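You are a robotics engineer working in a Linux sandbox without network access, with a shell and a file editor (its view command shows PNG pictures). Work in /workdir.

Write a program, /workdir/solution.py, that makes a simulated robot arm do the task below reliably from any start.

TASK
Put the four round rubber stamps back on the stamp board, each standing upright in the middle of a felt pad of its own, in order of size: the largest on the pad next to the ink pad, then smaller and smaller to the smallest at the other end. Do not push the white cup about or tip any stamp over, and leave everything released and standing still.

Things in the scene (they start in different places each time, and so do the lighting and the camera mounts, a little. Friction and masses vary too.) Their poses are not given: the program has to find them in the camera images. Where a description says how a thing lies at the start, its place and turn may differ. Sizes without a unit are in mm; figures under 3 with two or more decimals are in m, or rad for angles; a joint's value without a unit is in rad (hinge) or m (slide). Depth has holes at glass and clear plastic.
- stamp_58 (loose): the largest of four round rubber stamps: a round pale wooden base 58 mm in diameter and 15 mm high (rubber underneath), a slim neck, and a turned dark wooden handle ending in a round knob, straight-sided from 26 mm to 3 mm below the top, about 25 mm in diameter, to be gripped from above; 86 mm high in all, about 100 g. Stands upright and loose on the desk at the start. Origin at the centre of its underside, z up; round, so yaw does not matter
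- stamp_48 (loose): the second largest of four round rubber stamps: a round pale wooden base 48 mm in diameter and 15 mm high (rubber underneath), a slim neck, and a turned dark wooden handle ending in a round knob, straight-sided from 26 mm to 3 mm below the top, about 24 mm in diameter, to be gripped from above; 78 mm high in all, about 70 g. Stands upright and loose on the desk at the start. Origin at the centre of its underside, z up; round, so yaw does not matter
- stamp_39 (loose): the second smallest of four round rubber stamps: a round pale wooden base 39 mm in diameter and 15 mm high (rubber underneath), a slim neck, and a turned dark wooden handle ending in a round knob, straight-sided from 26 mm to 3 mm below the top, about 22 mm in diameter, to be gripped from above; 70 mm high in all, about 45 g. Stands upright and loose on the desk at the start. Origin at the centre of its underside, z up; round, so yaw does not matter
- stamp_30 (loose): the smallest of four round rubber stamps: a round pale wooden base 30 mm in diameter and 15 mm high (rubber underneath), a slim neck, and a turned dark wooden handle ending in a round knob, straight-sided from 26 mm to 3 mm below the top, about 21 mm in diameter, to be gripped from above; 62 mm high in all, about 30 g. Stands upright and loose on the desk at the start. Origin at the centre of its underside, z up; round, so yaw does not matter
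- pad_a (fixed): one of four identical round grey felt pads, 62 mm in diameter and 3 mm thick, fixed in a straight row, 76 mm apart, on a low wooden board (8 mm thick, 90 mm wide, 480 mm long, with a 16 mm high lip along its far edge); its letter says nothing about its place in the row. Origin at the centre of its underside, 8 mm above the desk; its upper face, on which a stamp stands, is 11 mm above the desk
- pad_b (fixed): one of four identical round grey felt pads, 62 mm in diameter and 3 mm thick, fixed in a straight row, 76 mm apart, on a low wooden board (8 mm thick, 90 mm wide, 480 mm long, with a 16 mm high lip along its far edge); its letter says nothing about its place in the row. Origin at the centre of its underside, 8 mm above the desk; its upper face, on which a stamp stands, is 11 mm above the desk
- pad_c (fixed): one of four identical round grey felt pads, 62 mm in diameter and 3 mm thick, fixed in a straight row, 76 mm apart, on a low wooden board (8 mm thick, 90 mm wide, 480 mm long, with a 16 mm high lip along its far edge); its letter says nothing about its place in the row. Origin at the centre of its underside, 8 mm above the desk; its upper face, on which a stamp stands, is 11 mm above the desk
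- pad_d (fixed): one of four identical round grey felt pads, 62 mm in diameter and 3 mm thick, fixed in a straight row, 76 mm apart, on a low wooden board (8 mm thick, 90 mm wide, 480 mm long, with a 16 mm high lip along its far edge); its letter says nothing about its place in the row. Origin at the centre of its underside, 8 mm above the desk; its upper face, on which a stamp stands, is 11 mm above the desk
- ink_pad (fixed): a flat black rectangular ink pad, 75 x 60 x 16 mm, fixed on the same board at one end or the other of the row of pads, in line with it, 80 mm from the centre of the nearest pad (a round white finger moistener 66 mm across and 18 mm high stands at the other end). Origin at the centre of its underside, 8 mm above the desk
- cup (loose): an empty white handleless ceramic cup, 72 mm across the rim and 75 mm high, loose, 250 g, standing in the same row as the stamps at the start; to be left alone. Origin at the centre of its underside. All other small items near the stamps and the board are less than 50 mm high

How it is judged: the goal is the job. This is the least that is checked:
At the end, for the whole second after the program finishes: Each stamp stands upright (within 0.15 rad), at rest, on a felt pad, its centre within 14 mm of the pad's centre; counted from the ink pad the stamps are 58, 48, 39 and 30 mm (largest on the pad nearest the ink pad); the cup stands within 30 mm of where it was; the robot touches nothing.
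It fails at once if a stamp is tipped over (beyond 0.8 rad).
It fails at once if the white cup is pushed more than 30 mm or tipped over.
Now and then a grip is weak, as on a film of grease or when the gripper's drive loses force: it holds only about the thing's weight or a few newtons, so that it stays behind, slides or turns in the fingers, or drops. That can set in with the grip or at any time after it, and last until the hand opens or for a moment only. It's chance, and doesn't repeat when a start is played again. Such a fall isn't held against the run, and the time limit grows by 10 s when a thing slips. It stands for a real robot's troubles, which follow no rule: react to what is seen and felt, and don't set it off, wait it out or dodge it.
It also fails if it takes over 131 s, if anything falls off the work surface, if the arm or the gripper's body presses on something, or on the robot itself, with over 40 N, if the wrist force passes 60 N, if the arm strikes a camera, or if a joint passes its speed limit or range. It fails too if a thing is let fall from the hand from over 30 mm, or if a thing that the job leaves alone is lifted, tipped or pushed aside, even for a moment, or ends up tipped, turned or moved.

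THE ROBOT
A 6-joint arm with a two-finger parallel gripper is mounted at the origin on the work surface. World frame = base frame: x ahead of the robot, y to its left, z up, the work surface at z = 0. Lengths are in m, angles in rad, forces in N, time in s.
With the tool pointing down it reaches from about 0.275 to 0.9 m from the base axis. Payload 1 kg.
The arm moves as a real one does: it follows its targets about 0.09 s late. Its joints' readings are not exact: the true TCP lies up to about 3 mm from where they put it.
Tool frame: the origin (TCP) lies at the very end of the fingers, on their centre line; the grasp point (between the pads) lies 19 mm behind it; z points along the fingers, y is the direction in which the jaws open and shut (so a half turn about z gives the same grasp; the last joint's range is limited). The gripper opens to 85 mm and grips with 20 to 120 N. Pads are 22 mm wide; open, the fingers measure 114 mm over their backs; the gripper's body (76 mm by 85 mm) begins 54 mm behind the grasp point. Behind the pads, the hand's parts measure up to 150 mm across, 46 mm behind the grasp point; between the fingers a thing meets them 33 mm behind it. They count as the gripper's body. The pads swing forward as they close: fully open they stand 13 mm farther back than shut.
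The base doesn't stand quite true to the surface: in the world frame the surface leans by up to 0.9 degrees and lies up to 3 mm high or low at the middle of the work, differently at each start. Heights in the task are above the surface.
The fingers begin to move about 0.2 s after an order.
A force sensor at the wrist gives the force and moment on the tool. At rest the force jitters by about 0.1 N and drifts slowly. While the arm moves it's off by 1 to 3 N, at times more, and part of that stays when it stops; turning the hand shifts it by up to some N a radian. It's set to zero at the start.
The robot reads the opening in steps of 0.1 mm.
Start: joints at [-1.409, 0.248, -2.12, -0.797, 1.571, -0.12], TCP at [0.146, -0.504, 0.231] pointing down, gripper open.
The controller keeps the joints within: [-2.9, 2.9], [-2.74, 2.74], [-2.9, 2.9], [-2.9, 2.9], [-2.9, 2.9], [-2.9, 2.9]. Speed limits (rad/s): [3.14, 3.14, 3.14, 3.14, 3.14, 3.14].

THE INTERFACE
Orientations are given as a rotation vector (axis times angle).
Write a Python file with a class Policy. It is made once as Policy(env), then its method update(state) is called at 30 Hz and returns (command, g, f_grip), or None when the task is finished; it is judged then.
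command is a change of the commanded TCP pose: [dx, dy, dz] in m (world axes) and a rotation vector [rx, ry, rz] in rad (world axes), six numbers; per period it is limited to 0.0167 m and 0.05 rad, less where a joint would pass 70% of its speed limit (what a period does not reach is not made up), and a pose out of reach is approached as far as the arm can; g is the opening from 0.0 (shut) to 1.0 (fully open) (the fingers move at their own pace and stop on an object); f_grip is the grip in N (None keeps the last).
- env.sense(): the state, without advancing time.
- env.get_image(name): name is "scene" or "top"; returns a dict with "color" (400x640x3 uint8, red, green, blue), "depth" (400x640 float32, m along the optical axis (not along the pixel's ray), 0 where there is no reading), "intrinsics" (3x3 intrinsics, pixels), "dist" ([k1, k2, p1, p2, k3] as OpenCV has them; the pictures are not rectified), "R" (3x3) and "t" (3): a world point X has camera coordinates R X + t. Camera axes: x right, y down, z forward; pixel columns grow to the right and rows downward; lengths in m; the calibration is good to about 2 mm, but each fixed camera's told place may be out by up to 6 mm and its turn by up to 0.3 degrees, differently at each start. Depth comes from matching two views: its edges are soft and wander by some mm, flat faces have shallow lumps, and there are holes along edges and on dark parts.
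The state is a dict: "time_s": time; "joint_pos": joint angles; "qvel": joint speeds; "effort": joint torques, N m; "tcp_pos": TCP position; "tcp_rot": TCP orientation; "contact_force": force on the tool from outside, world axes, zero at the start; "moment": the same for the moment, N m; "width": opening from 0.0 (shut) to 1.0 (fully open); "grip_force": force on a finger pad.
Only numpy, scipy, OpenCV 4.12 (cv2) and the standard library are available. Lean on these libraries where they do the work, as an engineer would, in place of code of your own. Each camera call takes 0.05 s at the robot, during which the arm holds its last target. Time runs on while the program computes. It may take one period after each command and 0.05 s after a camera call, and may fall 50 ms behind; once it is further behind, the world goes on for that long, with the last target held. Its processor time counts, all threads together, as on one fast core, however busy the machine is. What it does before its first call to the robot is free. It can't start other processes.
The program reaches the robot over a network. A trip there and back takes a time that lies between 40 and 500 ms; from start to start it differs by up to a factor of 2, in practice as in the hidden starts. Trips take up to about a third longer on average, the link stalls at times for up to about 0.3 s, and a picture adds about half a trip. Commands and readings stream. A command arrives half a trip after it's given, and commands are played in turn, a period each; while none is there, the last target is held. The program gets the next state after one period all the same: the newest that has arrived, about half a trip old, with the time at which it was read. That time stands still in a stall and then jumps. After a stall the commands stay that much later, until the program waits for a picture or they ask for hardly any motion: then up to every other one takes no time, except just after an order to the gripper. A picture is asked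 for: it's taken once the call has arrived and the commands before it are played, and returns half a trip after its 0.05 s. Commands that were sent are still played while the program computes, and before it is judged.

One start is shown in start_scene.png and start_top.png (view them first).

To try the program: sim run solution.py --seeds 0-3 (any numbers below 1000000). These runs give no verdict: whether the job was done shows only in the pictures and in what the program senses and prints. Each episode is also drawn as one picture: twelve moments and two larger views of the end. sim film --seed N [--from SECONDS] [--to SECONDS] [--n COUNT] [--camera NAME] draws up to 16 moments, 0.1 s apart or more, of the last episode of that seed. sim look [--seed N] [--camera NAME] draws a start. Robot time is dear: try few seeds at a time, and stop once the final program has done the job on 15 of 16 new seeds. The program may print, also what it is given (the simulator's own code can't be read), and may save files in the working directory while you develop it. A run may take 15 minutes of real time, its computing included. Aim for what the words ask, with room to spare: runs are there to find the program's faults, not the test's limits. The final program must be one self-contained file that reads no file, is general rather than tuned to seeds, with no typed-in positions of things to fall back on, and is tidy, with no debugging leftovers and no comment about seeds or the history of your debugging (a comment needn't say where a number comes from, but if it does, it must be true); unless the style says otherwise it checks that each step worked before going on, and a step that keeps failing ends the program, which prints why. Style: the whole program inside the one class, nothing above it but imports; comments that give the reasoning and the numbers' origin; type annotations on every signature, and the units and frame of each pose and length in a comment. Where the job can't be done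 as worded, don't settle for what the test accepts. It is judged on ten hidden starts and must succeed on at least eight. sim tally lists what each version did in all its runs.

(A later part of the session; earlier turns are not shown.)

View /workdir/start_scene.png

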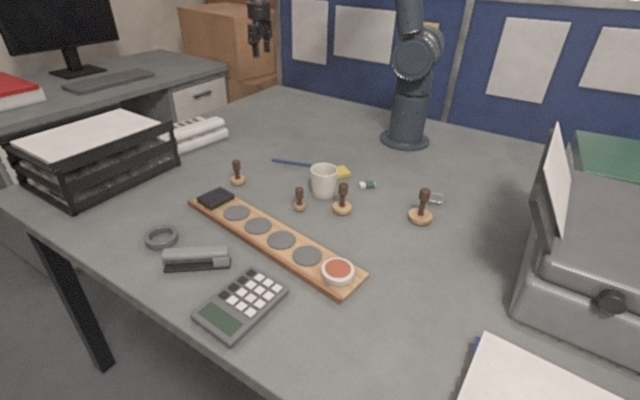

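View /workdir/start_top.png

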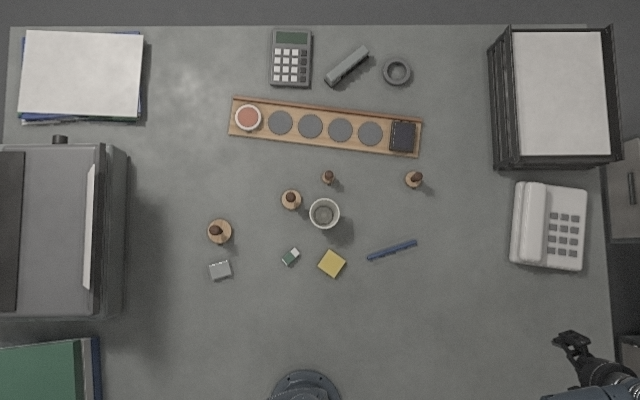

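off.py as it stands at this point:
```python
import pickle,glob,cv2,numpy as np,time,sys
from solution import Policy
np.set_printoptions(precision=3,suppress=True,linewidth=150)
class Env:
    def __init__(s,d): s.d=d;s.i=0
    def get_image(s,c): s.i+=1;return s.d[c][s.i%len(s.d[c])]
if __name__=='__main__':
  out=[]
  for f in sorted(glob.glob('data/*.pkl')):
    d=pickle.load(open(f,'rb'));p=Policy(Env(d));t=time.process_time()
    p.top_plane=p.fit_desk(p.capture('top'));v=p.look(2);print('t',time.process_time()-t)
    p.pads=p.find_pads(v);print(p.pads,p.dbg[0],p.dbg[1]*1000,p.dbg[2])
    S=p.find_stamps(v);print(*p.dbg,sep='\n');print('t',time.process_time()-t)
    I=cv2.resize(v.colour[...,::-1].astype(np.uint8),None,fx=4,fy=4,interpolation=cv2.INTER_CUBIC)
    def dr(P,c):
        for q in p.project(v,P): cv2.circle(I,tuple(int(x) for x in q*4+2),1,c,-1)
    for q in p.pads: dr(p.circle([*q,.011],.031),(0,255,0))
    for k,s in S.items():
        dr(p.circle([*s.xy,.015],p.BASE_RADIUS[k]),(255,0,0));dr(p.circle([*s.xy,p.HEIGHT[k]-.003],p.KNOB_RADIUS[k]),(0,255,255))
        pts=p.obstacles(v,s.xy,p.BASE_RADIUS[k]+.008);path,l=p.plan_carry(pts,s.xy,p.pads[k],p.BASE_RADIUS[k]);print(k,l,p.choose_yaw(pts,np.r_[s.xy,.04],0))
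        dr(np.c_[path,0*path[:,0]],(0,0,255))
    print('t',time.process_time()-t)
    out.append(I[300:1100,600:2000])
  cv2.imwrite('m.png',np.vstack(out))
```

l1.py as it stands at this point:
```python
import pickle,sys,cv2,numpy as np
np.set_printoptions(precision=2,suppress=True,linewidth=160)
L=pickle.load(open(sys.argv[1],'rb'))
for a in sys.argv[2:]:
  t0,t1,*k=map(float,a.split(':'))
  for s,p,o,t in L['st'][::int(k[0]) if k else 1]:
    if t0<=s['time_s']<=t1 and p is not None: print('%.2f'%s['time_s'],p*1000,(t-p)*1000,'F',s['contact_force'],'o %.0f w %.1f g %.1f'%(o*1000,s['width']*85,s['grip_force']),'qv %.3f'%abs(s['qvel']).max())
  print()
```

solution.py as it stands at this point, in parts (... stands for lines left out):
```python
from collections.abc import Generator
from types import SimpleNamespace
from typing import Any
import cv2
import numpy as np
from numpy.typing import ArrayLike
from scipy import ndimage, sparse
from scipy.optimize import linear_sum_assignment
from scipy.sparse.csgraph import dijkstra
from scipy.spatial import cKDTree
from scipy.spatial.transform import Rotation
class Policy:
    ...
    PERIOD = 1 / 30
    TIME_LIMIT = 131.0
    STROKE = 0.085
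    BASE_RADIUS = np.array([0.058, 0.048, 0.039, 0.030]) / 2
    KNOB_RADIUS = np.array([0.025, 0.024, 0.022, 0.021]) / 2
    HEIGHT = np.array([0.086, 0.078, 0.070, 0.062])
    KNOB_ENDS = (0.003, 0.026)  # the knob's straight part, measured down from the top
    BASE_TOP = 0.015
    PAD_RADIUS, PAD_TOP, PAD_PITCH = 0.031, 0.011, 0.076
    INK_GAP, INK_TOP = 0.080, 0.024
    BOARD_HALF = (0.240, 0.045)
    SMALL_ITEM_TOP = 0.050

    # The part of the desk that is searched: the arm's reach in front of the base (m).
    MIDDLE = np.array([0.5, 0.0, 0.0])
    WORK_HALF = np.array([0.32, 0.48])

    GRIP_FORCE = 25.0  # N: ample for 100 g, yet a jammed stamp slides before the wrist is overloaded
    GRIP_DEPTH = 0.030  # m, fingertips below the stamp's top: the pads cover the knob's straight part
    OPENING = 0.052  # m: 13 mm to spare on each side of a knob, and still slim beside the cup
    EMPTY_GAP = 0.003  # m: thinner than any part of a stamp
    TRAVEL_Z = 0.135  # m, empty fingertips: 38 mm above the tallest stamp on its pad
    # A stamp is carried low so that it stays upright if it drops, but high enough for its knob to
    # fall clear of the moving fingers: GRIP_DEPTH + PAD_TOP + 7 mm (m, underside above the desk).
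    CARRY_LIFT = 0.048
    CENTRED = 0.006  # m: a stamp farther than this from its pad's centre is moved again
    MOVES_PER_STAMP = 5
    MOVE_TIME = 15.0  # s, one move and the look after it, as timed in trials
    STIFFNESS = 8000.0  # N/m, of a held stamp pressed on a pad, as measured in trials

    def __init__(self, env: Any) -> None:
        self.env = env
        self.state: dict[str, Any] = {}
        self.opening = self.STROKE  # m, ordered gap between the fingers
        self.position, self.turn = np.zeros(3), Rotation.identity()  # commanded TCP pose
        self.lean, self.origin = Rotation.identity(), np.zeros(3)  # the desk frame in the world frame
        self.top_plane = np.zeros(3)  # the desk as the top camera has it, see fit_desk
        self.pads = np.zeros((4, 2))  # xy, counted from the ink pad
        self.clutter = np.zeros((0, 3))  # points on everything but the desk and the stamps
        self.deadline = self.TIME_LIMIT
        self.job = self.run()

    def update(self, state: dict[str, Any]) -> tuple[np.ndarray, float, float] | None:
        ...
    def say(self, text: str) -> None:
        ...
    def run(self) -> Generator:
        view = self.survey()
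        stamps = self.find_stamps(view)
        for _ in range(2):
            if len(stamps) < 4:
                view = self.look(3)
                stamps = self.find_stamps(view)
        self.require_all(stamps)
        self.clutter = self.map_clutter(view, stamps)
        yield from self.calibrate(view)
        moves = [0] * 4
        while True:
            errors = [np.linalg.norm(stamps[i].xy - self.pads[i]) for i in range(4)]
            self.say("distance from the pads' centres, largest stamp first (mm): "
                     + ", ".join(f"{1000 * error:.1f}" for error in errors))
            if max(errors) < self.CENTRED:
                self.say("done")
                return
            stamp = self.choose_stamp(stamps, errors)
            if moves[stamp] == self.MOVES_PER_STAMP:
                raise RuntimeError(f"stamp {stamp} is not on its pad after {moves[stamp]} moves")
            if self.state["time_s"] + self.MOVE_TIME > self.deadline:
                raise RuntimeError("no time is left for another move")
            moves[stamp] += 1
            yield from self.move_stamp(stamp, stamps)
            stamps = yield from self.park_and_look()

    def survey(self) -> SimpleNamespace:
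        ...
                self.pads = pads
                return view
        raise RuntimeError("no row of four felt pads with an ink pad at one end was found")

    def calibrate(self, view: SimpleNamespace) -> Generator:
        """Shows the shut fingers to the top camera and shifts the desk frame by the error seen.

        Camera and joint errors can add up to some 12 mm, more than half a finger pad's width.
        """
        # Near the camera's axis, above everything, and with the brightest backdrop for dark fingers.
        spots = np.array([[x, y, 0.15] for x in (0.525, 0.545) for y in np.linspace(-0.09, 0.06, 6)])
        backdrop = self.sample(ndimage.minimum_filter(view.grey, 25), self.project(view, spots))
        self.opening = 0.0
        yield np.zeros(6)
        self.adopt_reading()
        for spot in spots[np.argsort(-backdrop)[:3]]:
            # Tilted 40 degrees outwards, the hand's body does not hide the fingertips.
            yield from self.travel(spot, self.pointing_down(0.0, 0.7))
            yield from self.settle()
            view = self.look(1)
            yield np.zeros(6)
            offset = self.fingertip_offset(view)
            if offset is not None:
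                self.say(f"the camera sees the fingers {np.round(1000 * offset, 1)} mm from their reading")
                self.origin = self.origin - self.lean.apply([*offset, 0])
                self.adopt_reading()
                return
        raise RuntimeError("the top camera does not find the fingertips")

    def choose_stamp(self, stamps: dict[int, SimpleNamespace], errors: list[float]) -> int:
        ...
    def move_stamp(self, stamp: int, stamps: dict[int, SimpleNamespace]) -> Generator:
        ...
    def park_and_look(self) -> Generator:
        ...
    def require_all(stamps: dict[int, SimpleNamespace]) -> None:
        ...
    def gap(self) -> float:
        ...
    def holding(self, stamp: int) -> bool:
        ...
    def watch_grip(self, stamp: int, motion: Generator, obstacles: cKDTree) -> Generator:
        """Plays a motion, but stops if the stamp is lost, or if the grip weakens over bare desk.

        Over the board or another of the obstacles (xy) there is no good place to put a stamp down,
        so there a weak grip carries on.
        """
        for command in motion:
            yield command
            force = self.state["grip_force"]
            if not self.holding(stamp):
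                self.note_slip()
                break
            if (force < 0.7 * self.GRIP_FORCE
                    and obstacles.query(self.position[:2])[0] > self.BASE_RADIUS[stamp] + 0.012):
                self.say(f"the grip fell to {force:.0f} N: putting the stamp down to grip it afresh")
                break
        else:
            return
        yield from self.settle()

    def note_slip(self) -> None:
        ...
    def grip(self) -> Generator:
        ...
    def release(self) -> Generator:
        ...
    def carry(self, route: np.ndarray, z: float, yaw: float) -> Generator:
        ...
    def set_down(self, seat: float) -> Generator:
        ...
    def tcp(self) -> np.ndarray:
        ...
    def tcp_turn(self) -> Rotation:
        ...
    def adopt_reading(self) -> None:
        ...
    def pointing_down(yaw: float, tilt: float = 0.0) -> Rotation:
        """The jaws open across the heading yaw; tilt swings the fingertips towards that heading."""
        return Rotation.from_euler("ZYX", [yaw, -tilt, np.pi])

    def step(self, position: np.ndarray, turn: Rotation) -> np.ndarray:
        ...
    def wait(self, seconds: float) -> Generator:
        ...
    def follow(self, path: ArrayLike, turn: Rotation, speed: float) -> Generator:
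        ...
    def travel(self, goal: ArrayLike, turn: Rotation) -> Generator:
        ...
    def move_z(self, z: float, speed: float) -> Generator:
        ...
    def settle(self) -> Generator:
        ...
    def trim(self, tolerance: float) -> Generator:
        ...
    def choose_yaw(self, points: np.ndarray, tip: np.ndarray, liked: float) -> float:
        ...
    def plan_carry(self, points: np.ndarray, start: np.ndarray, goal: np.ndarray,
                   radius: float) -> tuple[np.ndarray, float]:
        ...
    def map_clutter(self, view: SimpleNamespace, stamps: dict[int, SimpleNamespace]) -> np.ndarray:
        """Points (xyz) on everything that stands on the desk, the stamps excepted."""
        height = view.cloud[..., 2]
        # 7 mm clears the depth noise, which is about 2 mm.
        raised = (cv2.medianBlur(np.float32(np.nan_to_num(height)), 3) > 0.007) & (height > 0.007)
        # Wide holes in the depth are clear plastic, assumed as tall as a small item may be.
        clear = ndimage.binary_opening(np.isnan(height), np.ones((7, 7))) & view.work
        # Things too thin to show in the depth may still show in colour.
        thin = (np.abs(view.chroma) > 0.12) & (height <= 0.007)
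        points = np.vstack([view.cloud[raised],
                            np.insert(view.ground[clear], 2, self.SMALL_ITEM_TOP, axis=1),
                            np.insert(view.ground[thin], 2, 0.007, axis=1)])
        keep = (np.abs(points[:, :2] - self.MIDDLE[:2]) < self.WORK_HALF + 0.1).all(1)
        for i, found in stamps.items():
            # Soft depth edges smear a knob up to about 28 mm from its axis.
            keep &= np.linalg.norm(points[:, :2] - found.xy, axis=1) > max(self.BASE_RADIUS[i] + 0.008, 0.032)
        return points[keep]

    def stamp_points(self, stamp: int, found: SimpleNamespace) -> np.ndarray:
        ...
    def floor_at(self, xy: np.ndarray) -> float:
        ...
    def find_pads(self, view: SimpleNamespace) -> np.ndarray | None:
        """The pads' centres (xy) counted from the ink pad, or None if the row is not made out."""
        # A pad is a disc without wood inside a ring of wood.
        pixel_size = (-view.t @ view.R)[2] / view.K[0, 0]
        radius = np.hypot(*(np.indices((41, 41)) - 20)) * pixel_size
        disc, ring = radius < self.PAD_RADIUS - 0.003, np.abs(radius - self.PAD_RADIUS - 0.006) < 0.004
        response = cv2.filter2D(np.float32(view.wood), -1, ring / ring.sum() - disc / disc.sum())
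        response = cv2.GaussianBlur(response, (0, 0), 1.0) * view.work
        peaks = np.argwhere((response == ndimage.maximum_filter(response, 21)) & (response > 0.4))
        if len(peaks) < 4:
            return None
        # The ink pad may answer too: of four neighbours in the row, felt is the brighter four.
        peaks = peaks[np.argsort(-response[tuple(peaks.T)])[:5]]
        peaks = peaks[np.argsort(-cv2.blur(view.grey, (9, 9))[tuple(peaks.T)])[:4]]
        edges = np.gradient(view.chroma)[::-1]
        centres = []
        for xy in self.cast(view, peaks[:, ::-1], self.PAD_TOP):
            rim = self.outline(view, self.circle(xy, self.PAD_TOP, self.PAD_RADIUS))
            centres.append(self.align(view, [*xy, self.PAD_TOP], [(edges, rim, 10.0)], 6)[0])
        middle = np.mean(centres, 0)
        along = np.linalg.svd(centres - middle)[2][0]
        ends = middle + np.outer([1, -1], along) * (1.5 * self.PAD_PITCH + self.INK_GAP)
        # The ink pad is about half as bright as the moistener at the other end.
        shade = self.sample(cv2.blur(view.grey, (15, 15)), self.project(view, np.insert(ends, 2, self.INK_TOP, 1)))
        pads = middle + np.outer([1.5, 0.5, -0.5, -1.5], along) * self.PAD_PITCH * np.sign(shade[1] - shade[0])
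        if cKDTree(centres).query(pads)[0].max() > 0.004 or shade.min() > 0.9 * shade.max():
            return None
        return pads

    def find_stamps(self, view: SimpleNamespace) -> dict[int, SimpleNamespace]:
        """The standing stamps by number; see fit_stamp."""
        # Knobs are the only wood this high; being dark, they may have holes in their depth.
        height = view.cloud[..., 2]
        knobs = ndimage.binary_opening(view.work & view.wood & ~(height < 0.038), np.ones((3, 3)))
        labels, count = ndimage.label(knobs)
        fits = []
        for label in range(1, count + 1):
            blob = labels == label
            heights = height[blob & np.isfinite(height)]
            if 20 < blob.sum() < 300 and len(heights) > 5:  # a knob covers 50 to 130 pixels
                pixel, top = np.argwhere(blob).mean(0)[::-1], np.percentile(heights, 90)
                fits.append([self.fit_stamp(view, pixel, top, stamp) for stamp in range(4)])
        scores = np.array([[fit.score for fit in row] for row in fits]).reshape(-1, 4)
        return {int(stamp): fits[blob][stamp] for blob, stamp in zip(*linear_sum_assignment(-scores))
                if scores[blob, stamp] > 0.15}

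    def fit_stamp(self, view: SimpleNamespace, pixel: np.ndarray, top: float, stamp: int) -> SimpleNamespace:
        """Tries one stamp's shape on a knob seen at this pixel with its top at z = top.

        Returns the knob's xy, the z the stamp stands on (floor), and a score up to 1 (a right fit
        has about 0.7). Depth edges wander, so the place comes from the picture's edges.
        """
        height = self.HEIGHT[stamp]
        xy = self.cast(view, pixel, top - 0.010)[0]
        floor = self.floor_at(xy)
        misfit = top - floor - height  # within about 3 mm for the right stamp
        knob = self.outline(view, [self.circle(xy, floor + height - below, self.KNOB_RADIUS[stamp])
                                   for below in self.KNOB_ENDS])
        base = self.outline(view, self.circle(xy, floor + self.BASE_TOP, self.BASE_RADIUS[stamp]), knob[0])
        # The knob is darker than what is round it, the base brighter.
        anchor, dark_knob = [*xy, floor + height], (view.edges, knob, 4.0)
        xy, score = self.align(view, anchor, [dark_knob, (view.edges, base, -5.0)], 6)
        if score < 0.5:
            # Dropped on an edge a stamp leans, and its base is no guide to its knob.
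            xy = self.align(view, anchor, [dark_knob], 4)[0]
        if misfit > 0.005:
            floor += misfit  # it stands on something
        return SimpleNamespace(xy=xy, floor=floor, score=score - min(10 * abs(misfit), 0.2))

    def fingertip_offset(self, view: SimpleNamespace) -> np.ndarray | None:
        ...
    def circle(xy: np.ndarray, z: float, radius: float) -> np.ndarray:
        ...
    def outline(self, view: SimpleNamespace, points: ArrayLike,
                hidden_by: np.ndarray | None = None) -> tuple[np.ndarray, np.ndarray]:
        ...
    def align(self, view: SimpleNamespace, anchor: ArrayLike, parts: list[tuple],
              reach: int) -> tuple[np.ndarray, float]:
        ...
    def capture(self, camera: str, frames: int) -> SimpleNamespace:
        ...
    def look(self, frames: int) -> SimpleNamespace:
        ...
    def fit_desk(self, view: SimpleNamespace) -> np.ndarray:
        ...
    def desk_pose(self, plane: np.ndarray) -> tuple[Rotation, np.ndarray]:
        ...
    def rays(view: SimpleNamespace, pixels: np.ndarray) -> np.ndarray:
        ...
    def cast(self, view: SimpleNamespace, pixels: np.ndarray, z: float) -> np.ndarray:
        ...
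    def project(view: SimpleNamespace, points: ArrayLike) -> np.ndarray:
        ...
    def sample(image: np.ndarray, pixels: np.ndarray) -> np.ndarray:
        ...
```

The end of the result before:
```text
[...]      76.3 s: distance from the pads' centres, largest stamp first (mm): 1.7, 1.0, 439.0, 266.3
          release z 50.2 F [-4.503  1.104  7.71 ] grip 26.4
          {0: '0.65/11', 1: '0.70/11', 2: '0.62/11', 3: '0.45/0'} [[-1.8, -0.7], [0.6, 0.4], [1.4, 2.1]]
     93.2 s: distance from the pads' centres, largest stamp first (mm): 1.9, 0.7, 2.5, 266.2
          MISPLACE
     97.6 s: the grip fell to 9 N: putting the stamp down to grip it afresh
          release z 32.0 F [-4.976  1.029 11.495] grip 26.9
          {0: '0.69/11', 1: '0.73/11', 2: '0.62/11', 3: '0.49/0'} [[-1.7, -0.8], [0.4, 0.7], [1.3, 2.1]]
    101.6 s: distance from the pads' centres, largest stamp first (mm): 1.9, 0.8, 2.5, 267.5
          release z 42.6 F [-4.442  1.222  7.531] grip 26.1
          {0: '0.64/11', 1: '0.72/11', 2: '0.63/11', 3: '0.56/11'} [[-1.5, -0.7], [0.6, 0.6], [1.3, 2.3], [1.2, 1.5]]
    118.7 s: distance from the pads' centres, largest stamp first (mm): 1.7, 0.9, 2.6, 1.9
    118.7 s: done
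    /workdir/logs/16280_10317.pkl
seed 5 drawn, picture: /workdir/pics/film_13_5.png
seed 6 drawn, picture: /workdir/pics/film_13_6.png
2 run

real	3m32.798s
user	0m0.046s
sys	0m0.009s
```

```bash
cd /workdir; cat > a5.py <<'E'
import pickle,glob,numpy as np,cv2,sys,itertools
from solution import Policy
from off import Env
np.set_printoptions(precision=2,suppress=True,linewidth=160)
out=[]
for f in sorted(glob.glob('logs/*.pkl')):
    L=pickle.load(open(f,'rb'))
    if len(L['img'])<6: continue
    ims=[i[2] for i in L['img'][3:] if i[0]=='top'];mg=[]
    p=Policy(None);p.__dict__.update(L['vars']);fs=p.fit_stamp
    for n,im in enumerate(ims):
        if n==1: continue
        p.env=Env({'top':[im]});v=p.look(1);rec=[]
        def g(*a):
            r=fs(*a);rec.append((r.score,a[2]-r.floor-p.HEIGHT[a[3]]));return r
        p.fit_stamp=g;S=p.find_stamps(v);M=np.array(rec)[:,0].reshape(-1,4)
        t=sorted(sum(M[q[i],i] for i in range(4)) for q in itertools.permutations(range(len(M)),4));mg.append((len(M),round(float(t[-1]-t[-2]),2)))
        for k,s in S.items():
            if s.score<.5 and (n==0 or s.score<.42):
                c=np.int32(p.project(v,[*s.xy,.03])[0]);I=cv2.resize(v.colour[c[1]-25:c[1]+25,c[0]-25:c[0]+25,::-1].astype(np.uint8),None,fx=8,fy=8,interpolation=cv2.INTER_CUBIC)
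                for z,r in((.015,p.BASE_RADIUS[k]),(p.HEIGHT[k]-.003,p.KNOB_RADIUS[k])):
                    for q in p.project(v,p.circle(s.xy,s.floor+z,r)): cv2.circle(I,tuple(int(x) for x in (q-c+25.5)*8),1,(0,255,0),-1)
                cv2.putText(I,'%s %d %.2f'%(f[5:10],k,s.score),(5,20),0,.7,(255,255,255),2);out.append(I)
    print(f,mg)
while len(out)%4: out.append(out[0]*0)
cv2.imwrite('m.png',np.vstack([np.hstack(out[i:i+4]) for i in range(0,len(out),4)]))
E
python3 a5.py; python3 l1.py logs/16280_10317.pkl 68.6:72.4:3
```

View /workdir/m.png

```text
logs/15451_2013.pkl [(4, 0.88), (4, 0.87), (4, 0.87), (4, 0.84)]
logs/15949_6558.pkl [(4, 0.87), (4, 0.86), (4, 0.86), (4, 0.8), (4, 0.82)]
logs/15950_6562.pkl [(4, 0.66), (4, 0.77), (4, 0.82), (4, 0.79), (4, 0.68)]
logs/15955_6561.pkl [(4, 0.63), (4, 0.63), (4, 0.74), (4, 0.77), (4, 0.74)]
logs/15966_6559.pkl [(4, 0.89), (4, 0.83), (4, 0.92), (4, 0.86), (4, 0.87)]
logs/16280_10317.pkl [(4, 0.81), (4, 0.68), (4, 0.48), (4, 0.65), (4, 0.67), (4, 0.61), (4, 0.68), (4, 0.65), (4, 0.69)]
logs/16303_10316.pkl [(4, 0.69), (4, 0.9), (4, 0.54), (4, 0.9), (4, 0.89), (4, 0.92), (4, 0.3), (4, 0.95), (4, 0.93)]
68.78 [372.61 203.65  40.12] [ 0.04  0.02 -0.36] F [-0.34 -0.14  0.28] o 0 w 20.9 g 24.7 qv 0.002
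68.88 [372.61 203.65  41.65] [ 0.04  0.02 -1.89] F [-0.39 -0.26  0.36] o 0 w 20.9 g 24.7 qv 0.001
68.97 [372.61 203.65  46.08] [-0.02  0.04 -6.31] F [-0.1  -0.03 -0.24] o 0 w 20.9 g 24.6 qv 0.012
69.08 [372.61 203.65  52.57] [  0.25   0.36 -11.17] F [-0.25  0.18 -0.58] o 0 w 20.9 g 24.6 qv 0.110
69.18 [372.61 203.65  59.43] [ -0.06   0.3  -13.75] F [-0.21  0.19 -1.02] o 0 w 20.9 g 24.6 qv 0.238
69.28 [372.61 203.65  66.29] [  0.11   0.43 -14.44] F [ 0.33 -0.   -0.22] o 0 w 20.9 g 24.6 qv 0.294
69.38 [372.61 203.65  73.14] [  0.17   0.49 -13.59] F [-0.4   0.16 -0.64] o 0 w 20.9 g 24.6 qv 0.292
69.48 [372.61 203.65  79.88] [ -0.     0.45 -13.53] F [-0.08  0.01 -0.64] o 0 w 20.9 g 24.6 qv 0.293
69.58 [372.61 203.65  85.2 ] [ -0.51   0.3  -12.26] F [-0.84  0.15 -0.46] o 0 w 20.9 g 24.6 qv 0.297
69.67 [372.61 203.65  87.63] [-1.15  0.11 -8.78] F [-0.15  0.69 -0.66] o 0 w 20.9 g 24.6 qv 0.277
69.78 [372.61 203.65  88.  ] [-1.72 -0.04 -3.35] F [-0.55  0.32 -0.37] o 0 w 20.9 g 24.6 qv 0.181
69.88 [372.61 203.65  88.  ] [-1.03  0.13 -0.59] F [-0.35 -0.14 -0.39] o 0 w 21.0 g 19.7 qv 0.064
69.98 [372.61 203.65  88.  ] [-0.88  0.12 -0.31] F [-0.39 -0.01 -0.64] o 0 w 20.8 g 27.0 qv 0.012
70.08 [372.61 203.65  87.87] [-0.62  0.22 -0.07] F [-0.23  0.19 -0.44] o 0 w 20.8 g 27.0 qv 0.010
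70.17 [372.61 203.65  86.12] [-0.47  0.24  1.71] F [-0.38  0.05 -0.75] o 0 w 20.8 g 27.0 qv 0.004
70.28 [372.61 203.65  81.5 ] [-0.38  0.27  6.36] F [-0.44 -0.06 -0.47] o 0 w 20.8 g 27.0 qv 0.008
70.38 [372.61 203.65  76.88] [-0.01  0.38  8.92] F [-0.48 -0.12 -0.21] o 0 w 20.8 g 27.0 qv 0.197
70.48 [372.61 203.65  75.13] [0.69 0.59 5.65] F [-0.89 -0.58 -0.86] o 0 w 20.8 g 27.0 qv 0.231
70.58 [372.61 203.65  75.  ] [0.65 0.5  1.13] F [-0.97 -0.16 -1.38] o 0 w 20.8 g 27.0 qv 0.113
70.68 [372.61 203.65  75.  ] [0.94 0.62 0.07] F [-0.43  0.03 -0.67] o 0 w 20.8 g 27.0 qv 0.030
70.78 [372.61 203.65  75.  ] [0.69 0.55 0.12] F [-0.66  0.04 -0.42] o 0 w 20.8 g 27.0 qv 0.009
70.88 [372.61 203.65  73.4 ] [0.33 0.42 1.6 ] F [-0.57  0.16 -0.54] o 0 w 20.8 g 27.0 qv 0.004
70.98 [372.61 203.65  71.93] [0.49 0.5  3.04] F [-0.56 -0.13 -0.16] o 0 w 20.8 g 27.0 qv 0.064
71.08 [372.61 203.65  70.59] [0.28 0.36 2.79] F [-0.64 -0.07 -0.5 ] o 0 w 20.8 g 27.0 qv 0.073
71.17 [372.61 203.65  68.99] [0.02 0.23 2.72] F [-0.13  0.06 -0.39] o 0 w 20.8 g 27.0 qv 0.059
71.28 [372.61 203.65  67.39] [0.14 0.26 2.93] F [-0.25  0.24 -0.37] o 0 w 20.8 g 27.0 qv 0.068
71.38 [372.61 203.65  65.79] [0.03 0.23 2.69] F [-0.6  -0.19 -0.47] o 0 w 20.8 g 27.0 qv 0.071
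71.47 [372.61 203.65  64.19] [0.02 0.24 2.81] F [-0.56  0.25 -0.83] o 0 w 20.8 g 27.0 qv 0.070
71.58 [372.61 203.65  62.59] [0.01 0.23 2.81] F [-0.36  0.62 -0.32] o 0 w 20.8 g 27.0 qv 0.067
71.67 [372.61 203.65  60.99] [0.02 0.23 2.81] F [-0.52  0.34 -0.44] o 0 w 20.8 g 27.0 qv 0.069
71.78 [372.61 203.65  59.39] [0.08 0.11 2.81] F [-0.45 -0.2  -0.35] o 0 w 20.8 g 27.0 qv 0.067
71.87 [372.61 203.65  57.79] [0.1  0.08 2.95] F [-0.5  -0.04 -0.78] o 0 w 20.8 g 27.0 qv 0.067
71.98 [372.61 203.65  56.19] [0.1  0.06 2.68] F [-0.35 -0.04 -0.74] o 0 w 20.8 g 27.0 qv 0.067
72.08 [372.61 203.65  54.59] [0.08 0.04 2.81] F [-0.31  0.3  -0.56] o 0 w 20.8 g 27.0 qv 0.065
72.18 [372.61 203.65  52.99] [0.03 0.01 2.65] F [-0.39  0.53 -0.29] o 0 w 20.8 g 27.0 qv 0.067
72.28 [372.61 203.65  51.39] [-0.03 -0.02  2.63] F [-0.51  0.23 -0.64] o 0 w 20.8 g 27.0 qv 0.067
72.38 [372.61 203.65  49.79] [-0.1  -0.05  2.61] F [-0.56  0.29 -0.61] o 0 w 20.8 g 27.0 qv 0.067
```

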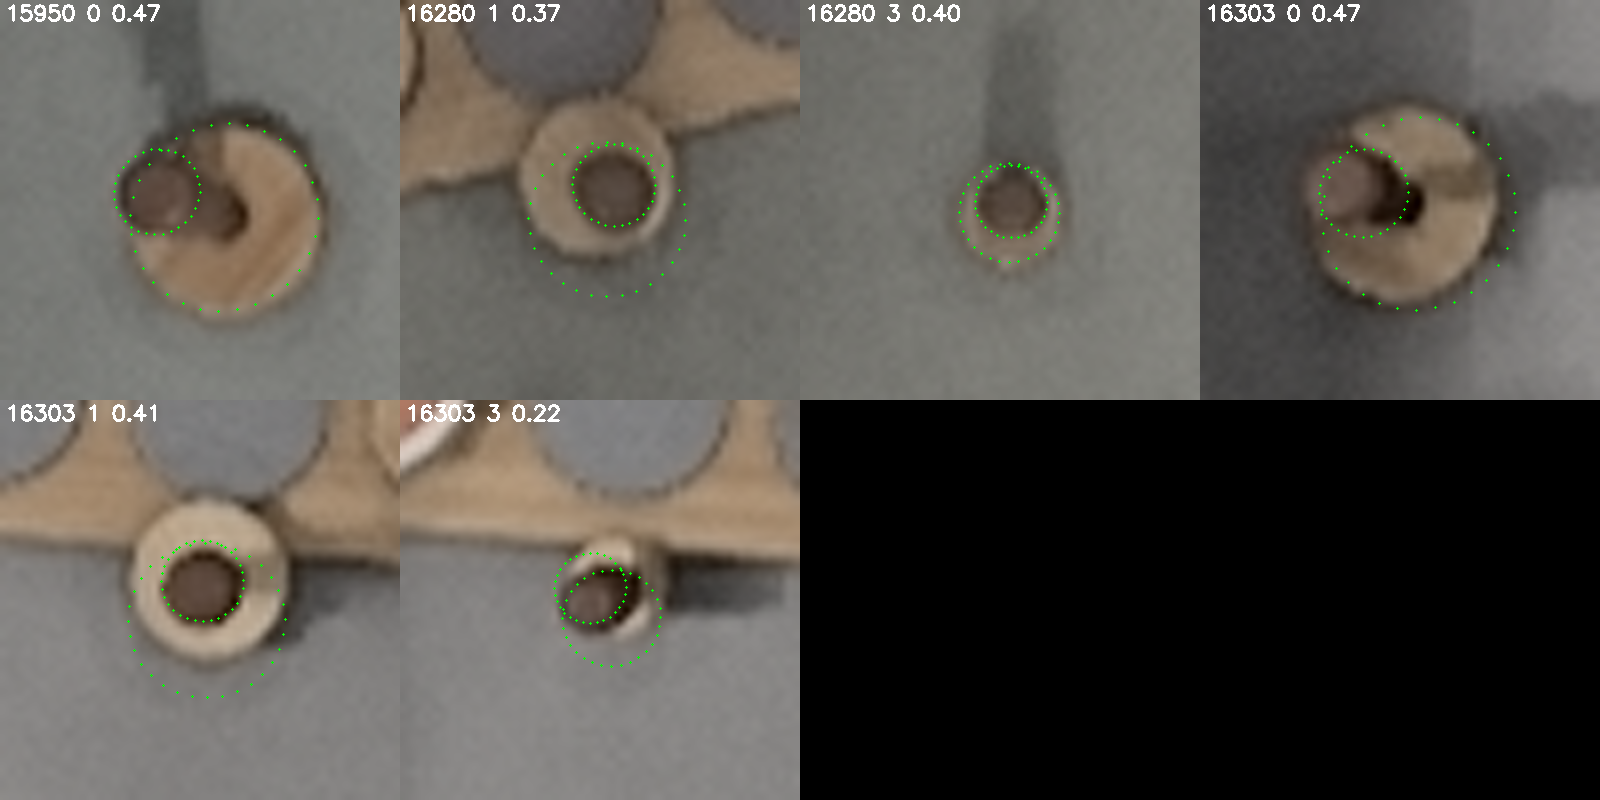

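```bash
cd /workdir; python3 - <<'E'
s=open('solution.py').read()
def R(a,b):
    global s
    assert s.count(a)==1,a
    s=s.replace(a,b)
R("        moves = [0] * 4\n","")
R("        self.deadline = self.TIME_LIMIT\n","        self.moves = [0] * 4  # tries so far, by stamp\n        self.deadline = self.TIME_LIMIT\n")
R("if moves[stamp] ==","if self.moves[stamp] ==")
R("after {moves[stamp]} moves","after {self.MOVES_PER_STAMP} moves")
R("            moves[stamp] += 1","            self.moves[stamp] += 1")
R('''        if score < 0.5:
            # Dropped on an edge a stamp leans, and its base is no guide to its knob.''','''        if score < 0.5 and self.moves[stamp]:
            # Once handled, a stamp may have landed leaning on an edge: its base is then no guide.''')
R("scores[blob, stamp] > 0.15}","scores[blob, stamp] > 0.1}")
R('''and a score up to 1 (a right fit
        has about 0.7). Depth edges wander, so the place comes from the picture's edges.''','''and a score up to 1 (in trials
        0.4 to 0.85 upright, from 0.2 leaning). Depth edges wander, so xy comes from the picture's.''')
R('''        for command in motion:
            yield command
            force = self.state["grip_force"]
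''','''        weak_periods = 0
        for command in motion:
            yield command
            force = self.state["grip_force"]
            weak_periods = weak_periods + 1 if force < 0.7 * self.GRIP_FORCE else 0
''')
R('''            if (force < 0.7 * self.GRIP_FORCE
                    and obstacles.query(self.position[:2])[0] > self.BASE_RADIUS[stamp] + 0.012):''','''            # A few low readings are no reason for a new grip, which costs a whole move.
            if weak_periods > 5 and obstacles.query(self.position[:2])[0] > self.BASE_RADIUS[stamp] + 0.012:''')
R("# N: ample for 100 g, yet a jammed stamp slides before the wrist is overloaded","# N: near the gripper's least, and ample for 100 g")
R("can add up to some 12 mm, more than half a finger pad's width","can add up to over 11 mm, half a finger pad's width")
R("# Soft depth edges smear a knob up to about 28 mm from its axis.","# Soft depth edges smear a knob out beyond a small stamp's base.")
R("# The ink pad may answer too: of four neighbours in the row, felt is the brighter four.","# The ink pad may answer too: of the five best answers, the four brightest are felt.")
R("CENTRED = 0.006  # m: a stamp farther than this from its pad's centre is moved again","CENTRED = 0.006  # m, under half the 14 mm allowed: a stamp farther off centre is moved again")
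R('''        """The jaws open across the heading yaw; tilt swings the fingertips towards that heading."""''','''        """The jaws open across the heading yaw; tilt (both rad) swings the fingertips towards it."""''')
open('solution.py','w').write(s)
E
time sim run solution.py --seeds 100-103
```

```text
seed 100: stopped at 22.62 s: the arm or the gripper's body pressed on something with over 40 N (gripper body/arm wrist3 on form_printer_c2) (22.62 s, 0.41 s of it while the program computed)
  peaks (forces smoothed over 0.04 s; joint_speed as a share of its limit): {'wrist_N': 46.53, 'joint_speed': 0.34}
  printed:
      3.8 s: the camera sees the fingers [-3.  -9.9] mm from their reading
      3.8 s: distance from the pads' centres, largest stamp first (mm): 255.1, 329.8, 120.7, 263.3
     20.1 s: distance from the pads' centres, largest stamp first (mm): 2.2, 329.3, 120.6, 263.1
seed 101: ran (69.01 s, 0.67 s of it while the program computed)
  peaks (forces smoothed over 0.04 s; joint_speed as a share of its limit): {'wrist_N': 13.27, 'joint_speed': 0.46}
  printed:
      3.6 s: the camera sees the fingers [-1.2 -1. ] mm from their reading
      3.6 s: distance from the pads' centres, largest stamp first (mm): 228.3, 294.8, 407.4, 266.4
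     20.4 s: distance from the pads' centres, largest stamp first (mm): 1.0, 294.6, 407.3, 266.6
     35.1 s: distance from the pads' centres, largest stamp first (mm): 1.1, 0.9, 407.4, 266.8
     53.0 s: distance from the pads' centres, largest stamp first (mm): 1.1, 0.9, 2.3, 266.5
     67.7 s: distance from the pads' centres, largest stamp first (mm): 1.2, 0.8, 2.2, 3.4
     67.7 s: done
seed 102: stopped at 7.08 s: the arm or the gripper's body pressed on something with over 40 N (gripper body/arm wrist3 on form_printer_c2) (7.08 s, 0.17 s of it while the program computed)
  peaks (forces smoothed over 0.04 s; joint_speed as a share of its limit): {'wrist_N': 44.24, 'joint_speed': 0.33}
  printed:
      3.4 s: the camera sees the fingers [4.1 2.6] mm from their reading
      3.4 s: distance from the pads' centres, largest stamp first (mm): 414.8, 156.0, 142.2, 303.2
seed 103: ran (68.69 s, 0.84 s of it while the program computed)
  peaks (forces smoothed over 0.04 s; joint_speed as a share of its limit): {'wrist_N': 14.17, 'joint_speed': 0.43}
  printed:
      4.5 s: the camera sees the fingers [-1.7  8.6] mm from their reading
      4.5 s: distance from the pads' centres, largest stamp first (mm): 496.3, 188.2, 236.8, 365.4
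     22.5 s: distance from the pads' centres, largest stamp first (mm): 2.4, 188.3, 236.9, 365.4
     35.8 s: distance from the pads' centres, largest stamp first (mm): 2.4, 3.7, 236.9, 365.4
     52.4 s: distance from the pads' centres, largest stamp first (mm): 2.1, 3.6, 2.4, 365.4
     67.3 s: distance from the pads' centres, largest stamp first (mm): 2.1, 3.7, 2.3, 1.5
     67.3 s: done
seed 100 drawn, picture: /workdir/pics/film_17_100.png
seed 101 drawn, picture: /workdir/pics/film_17_101.png
seed 102 drawn, picture: /workdir/pics/film_17_102.png
seed 103 drawn, picture: /workdir/pics/film_17_103.png
4 run

real	2m1.041s
user	0m0.041s
sys	0m0.005s
```

View /workdir/pics/film_17_100.png

View /workdir/pics/film_17_102.png

```bash
cd /workdir; mkdir -p data_old; mv data/* data_old/; sed -i 's/range(3)/range(2)/; /print/d; /for c in (.top.,.scene.):$/{x;s/^/x/;/xx/{x;d};x}' cap.py; cat cap.py; sim run cap.py --seeds 100; sim run cap.py --seeds 102; ls data
```

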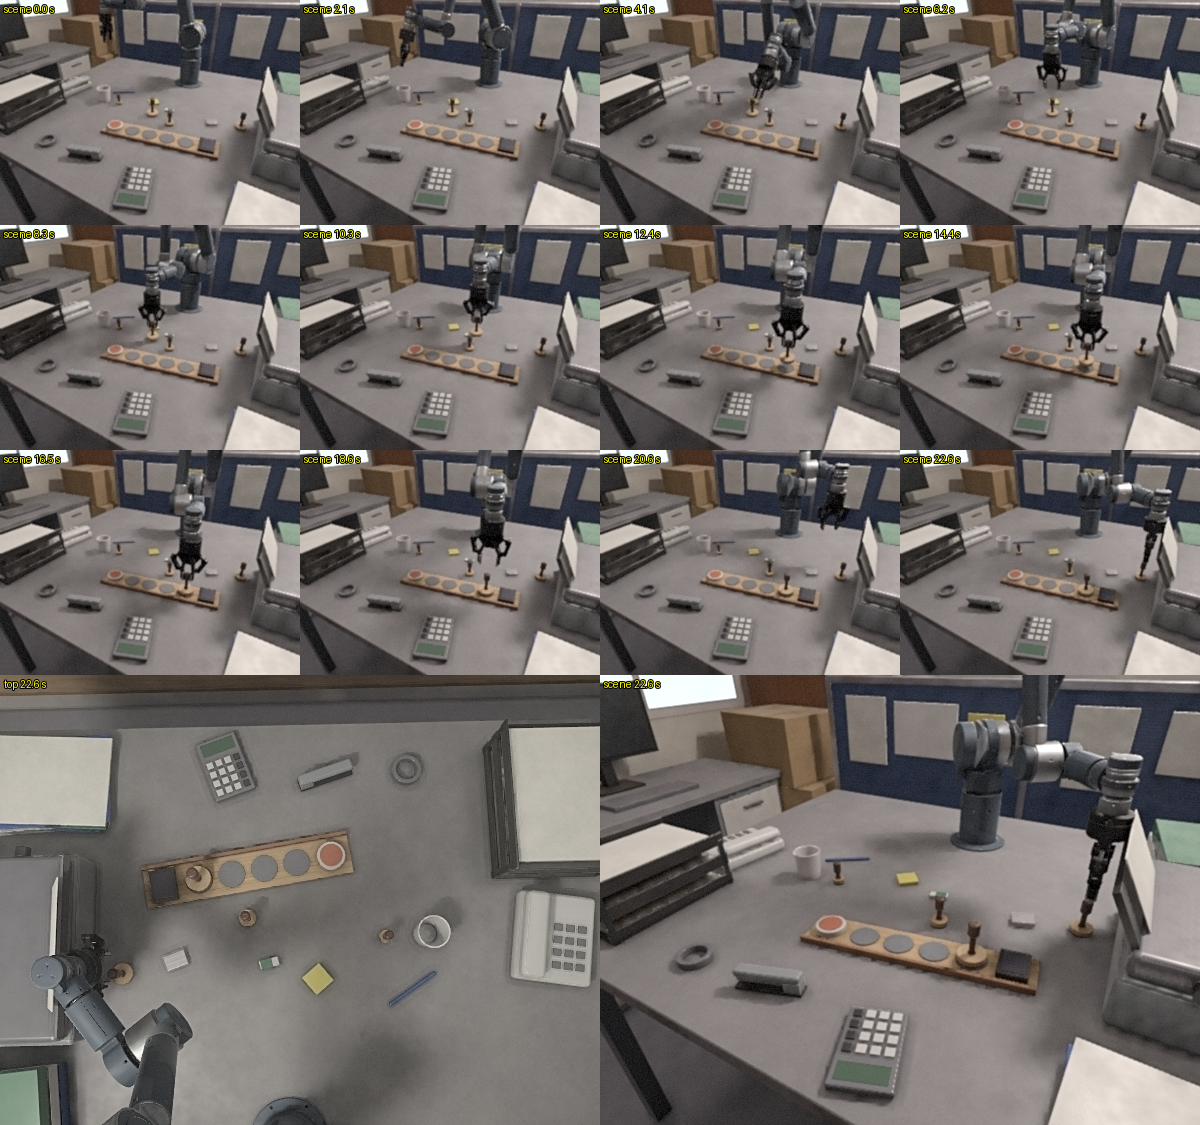

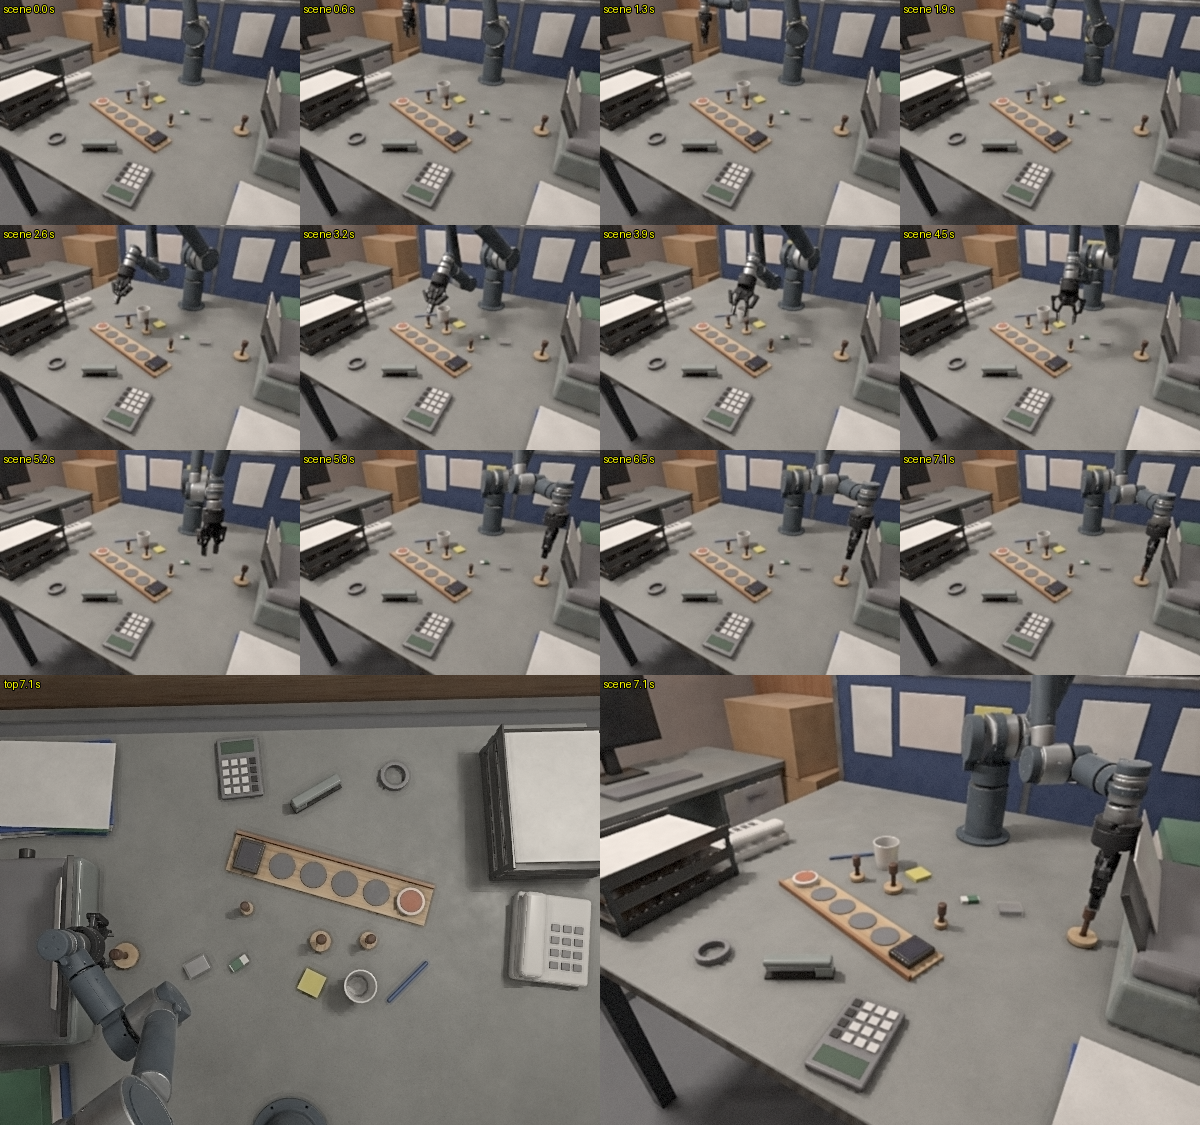

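```text
import numpy as np, pickle, os, time
class Policy:
    def __init__(self, env):
        self.env=env
    def update(self, s):
        d={'state':s,'top':[],'scene':[]}
        for i in range(2):
            for c in ('top','scene'):
                d[c].append(self.env.get_image(c))
        n=len(os.listdir('/workdir/data'))
        pickle.dump(d,open('/workdir/data/%d_%d.pkl'%(n,os.getpid()),'wb'))
        return None
seed 100: ran (1.82 s)
  peaks (forces smoothed over 0.04 s; joint_speed as a share of its limit): {'wrist_N': 0.05, 'joint_speed': 0.0}
1 run
seed 102: ran (1.79 s)
  peaks (forces smoothed over 0.04 s; joint_speed as a share of its limit): {'wrist_N': 0.64, 'joint_speed': 0.01}
1 run
0_16288.pkl
1_16339.pkl
```

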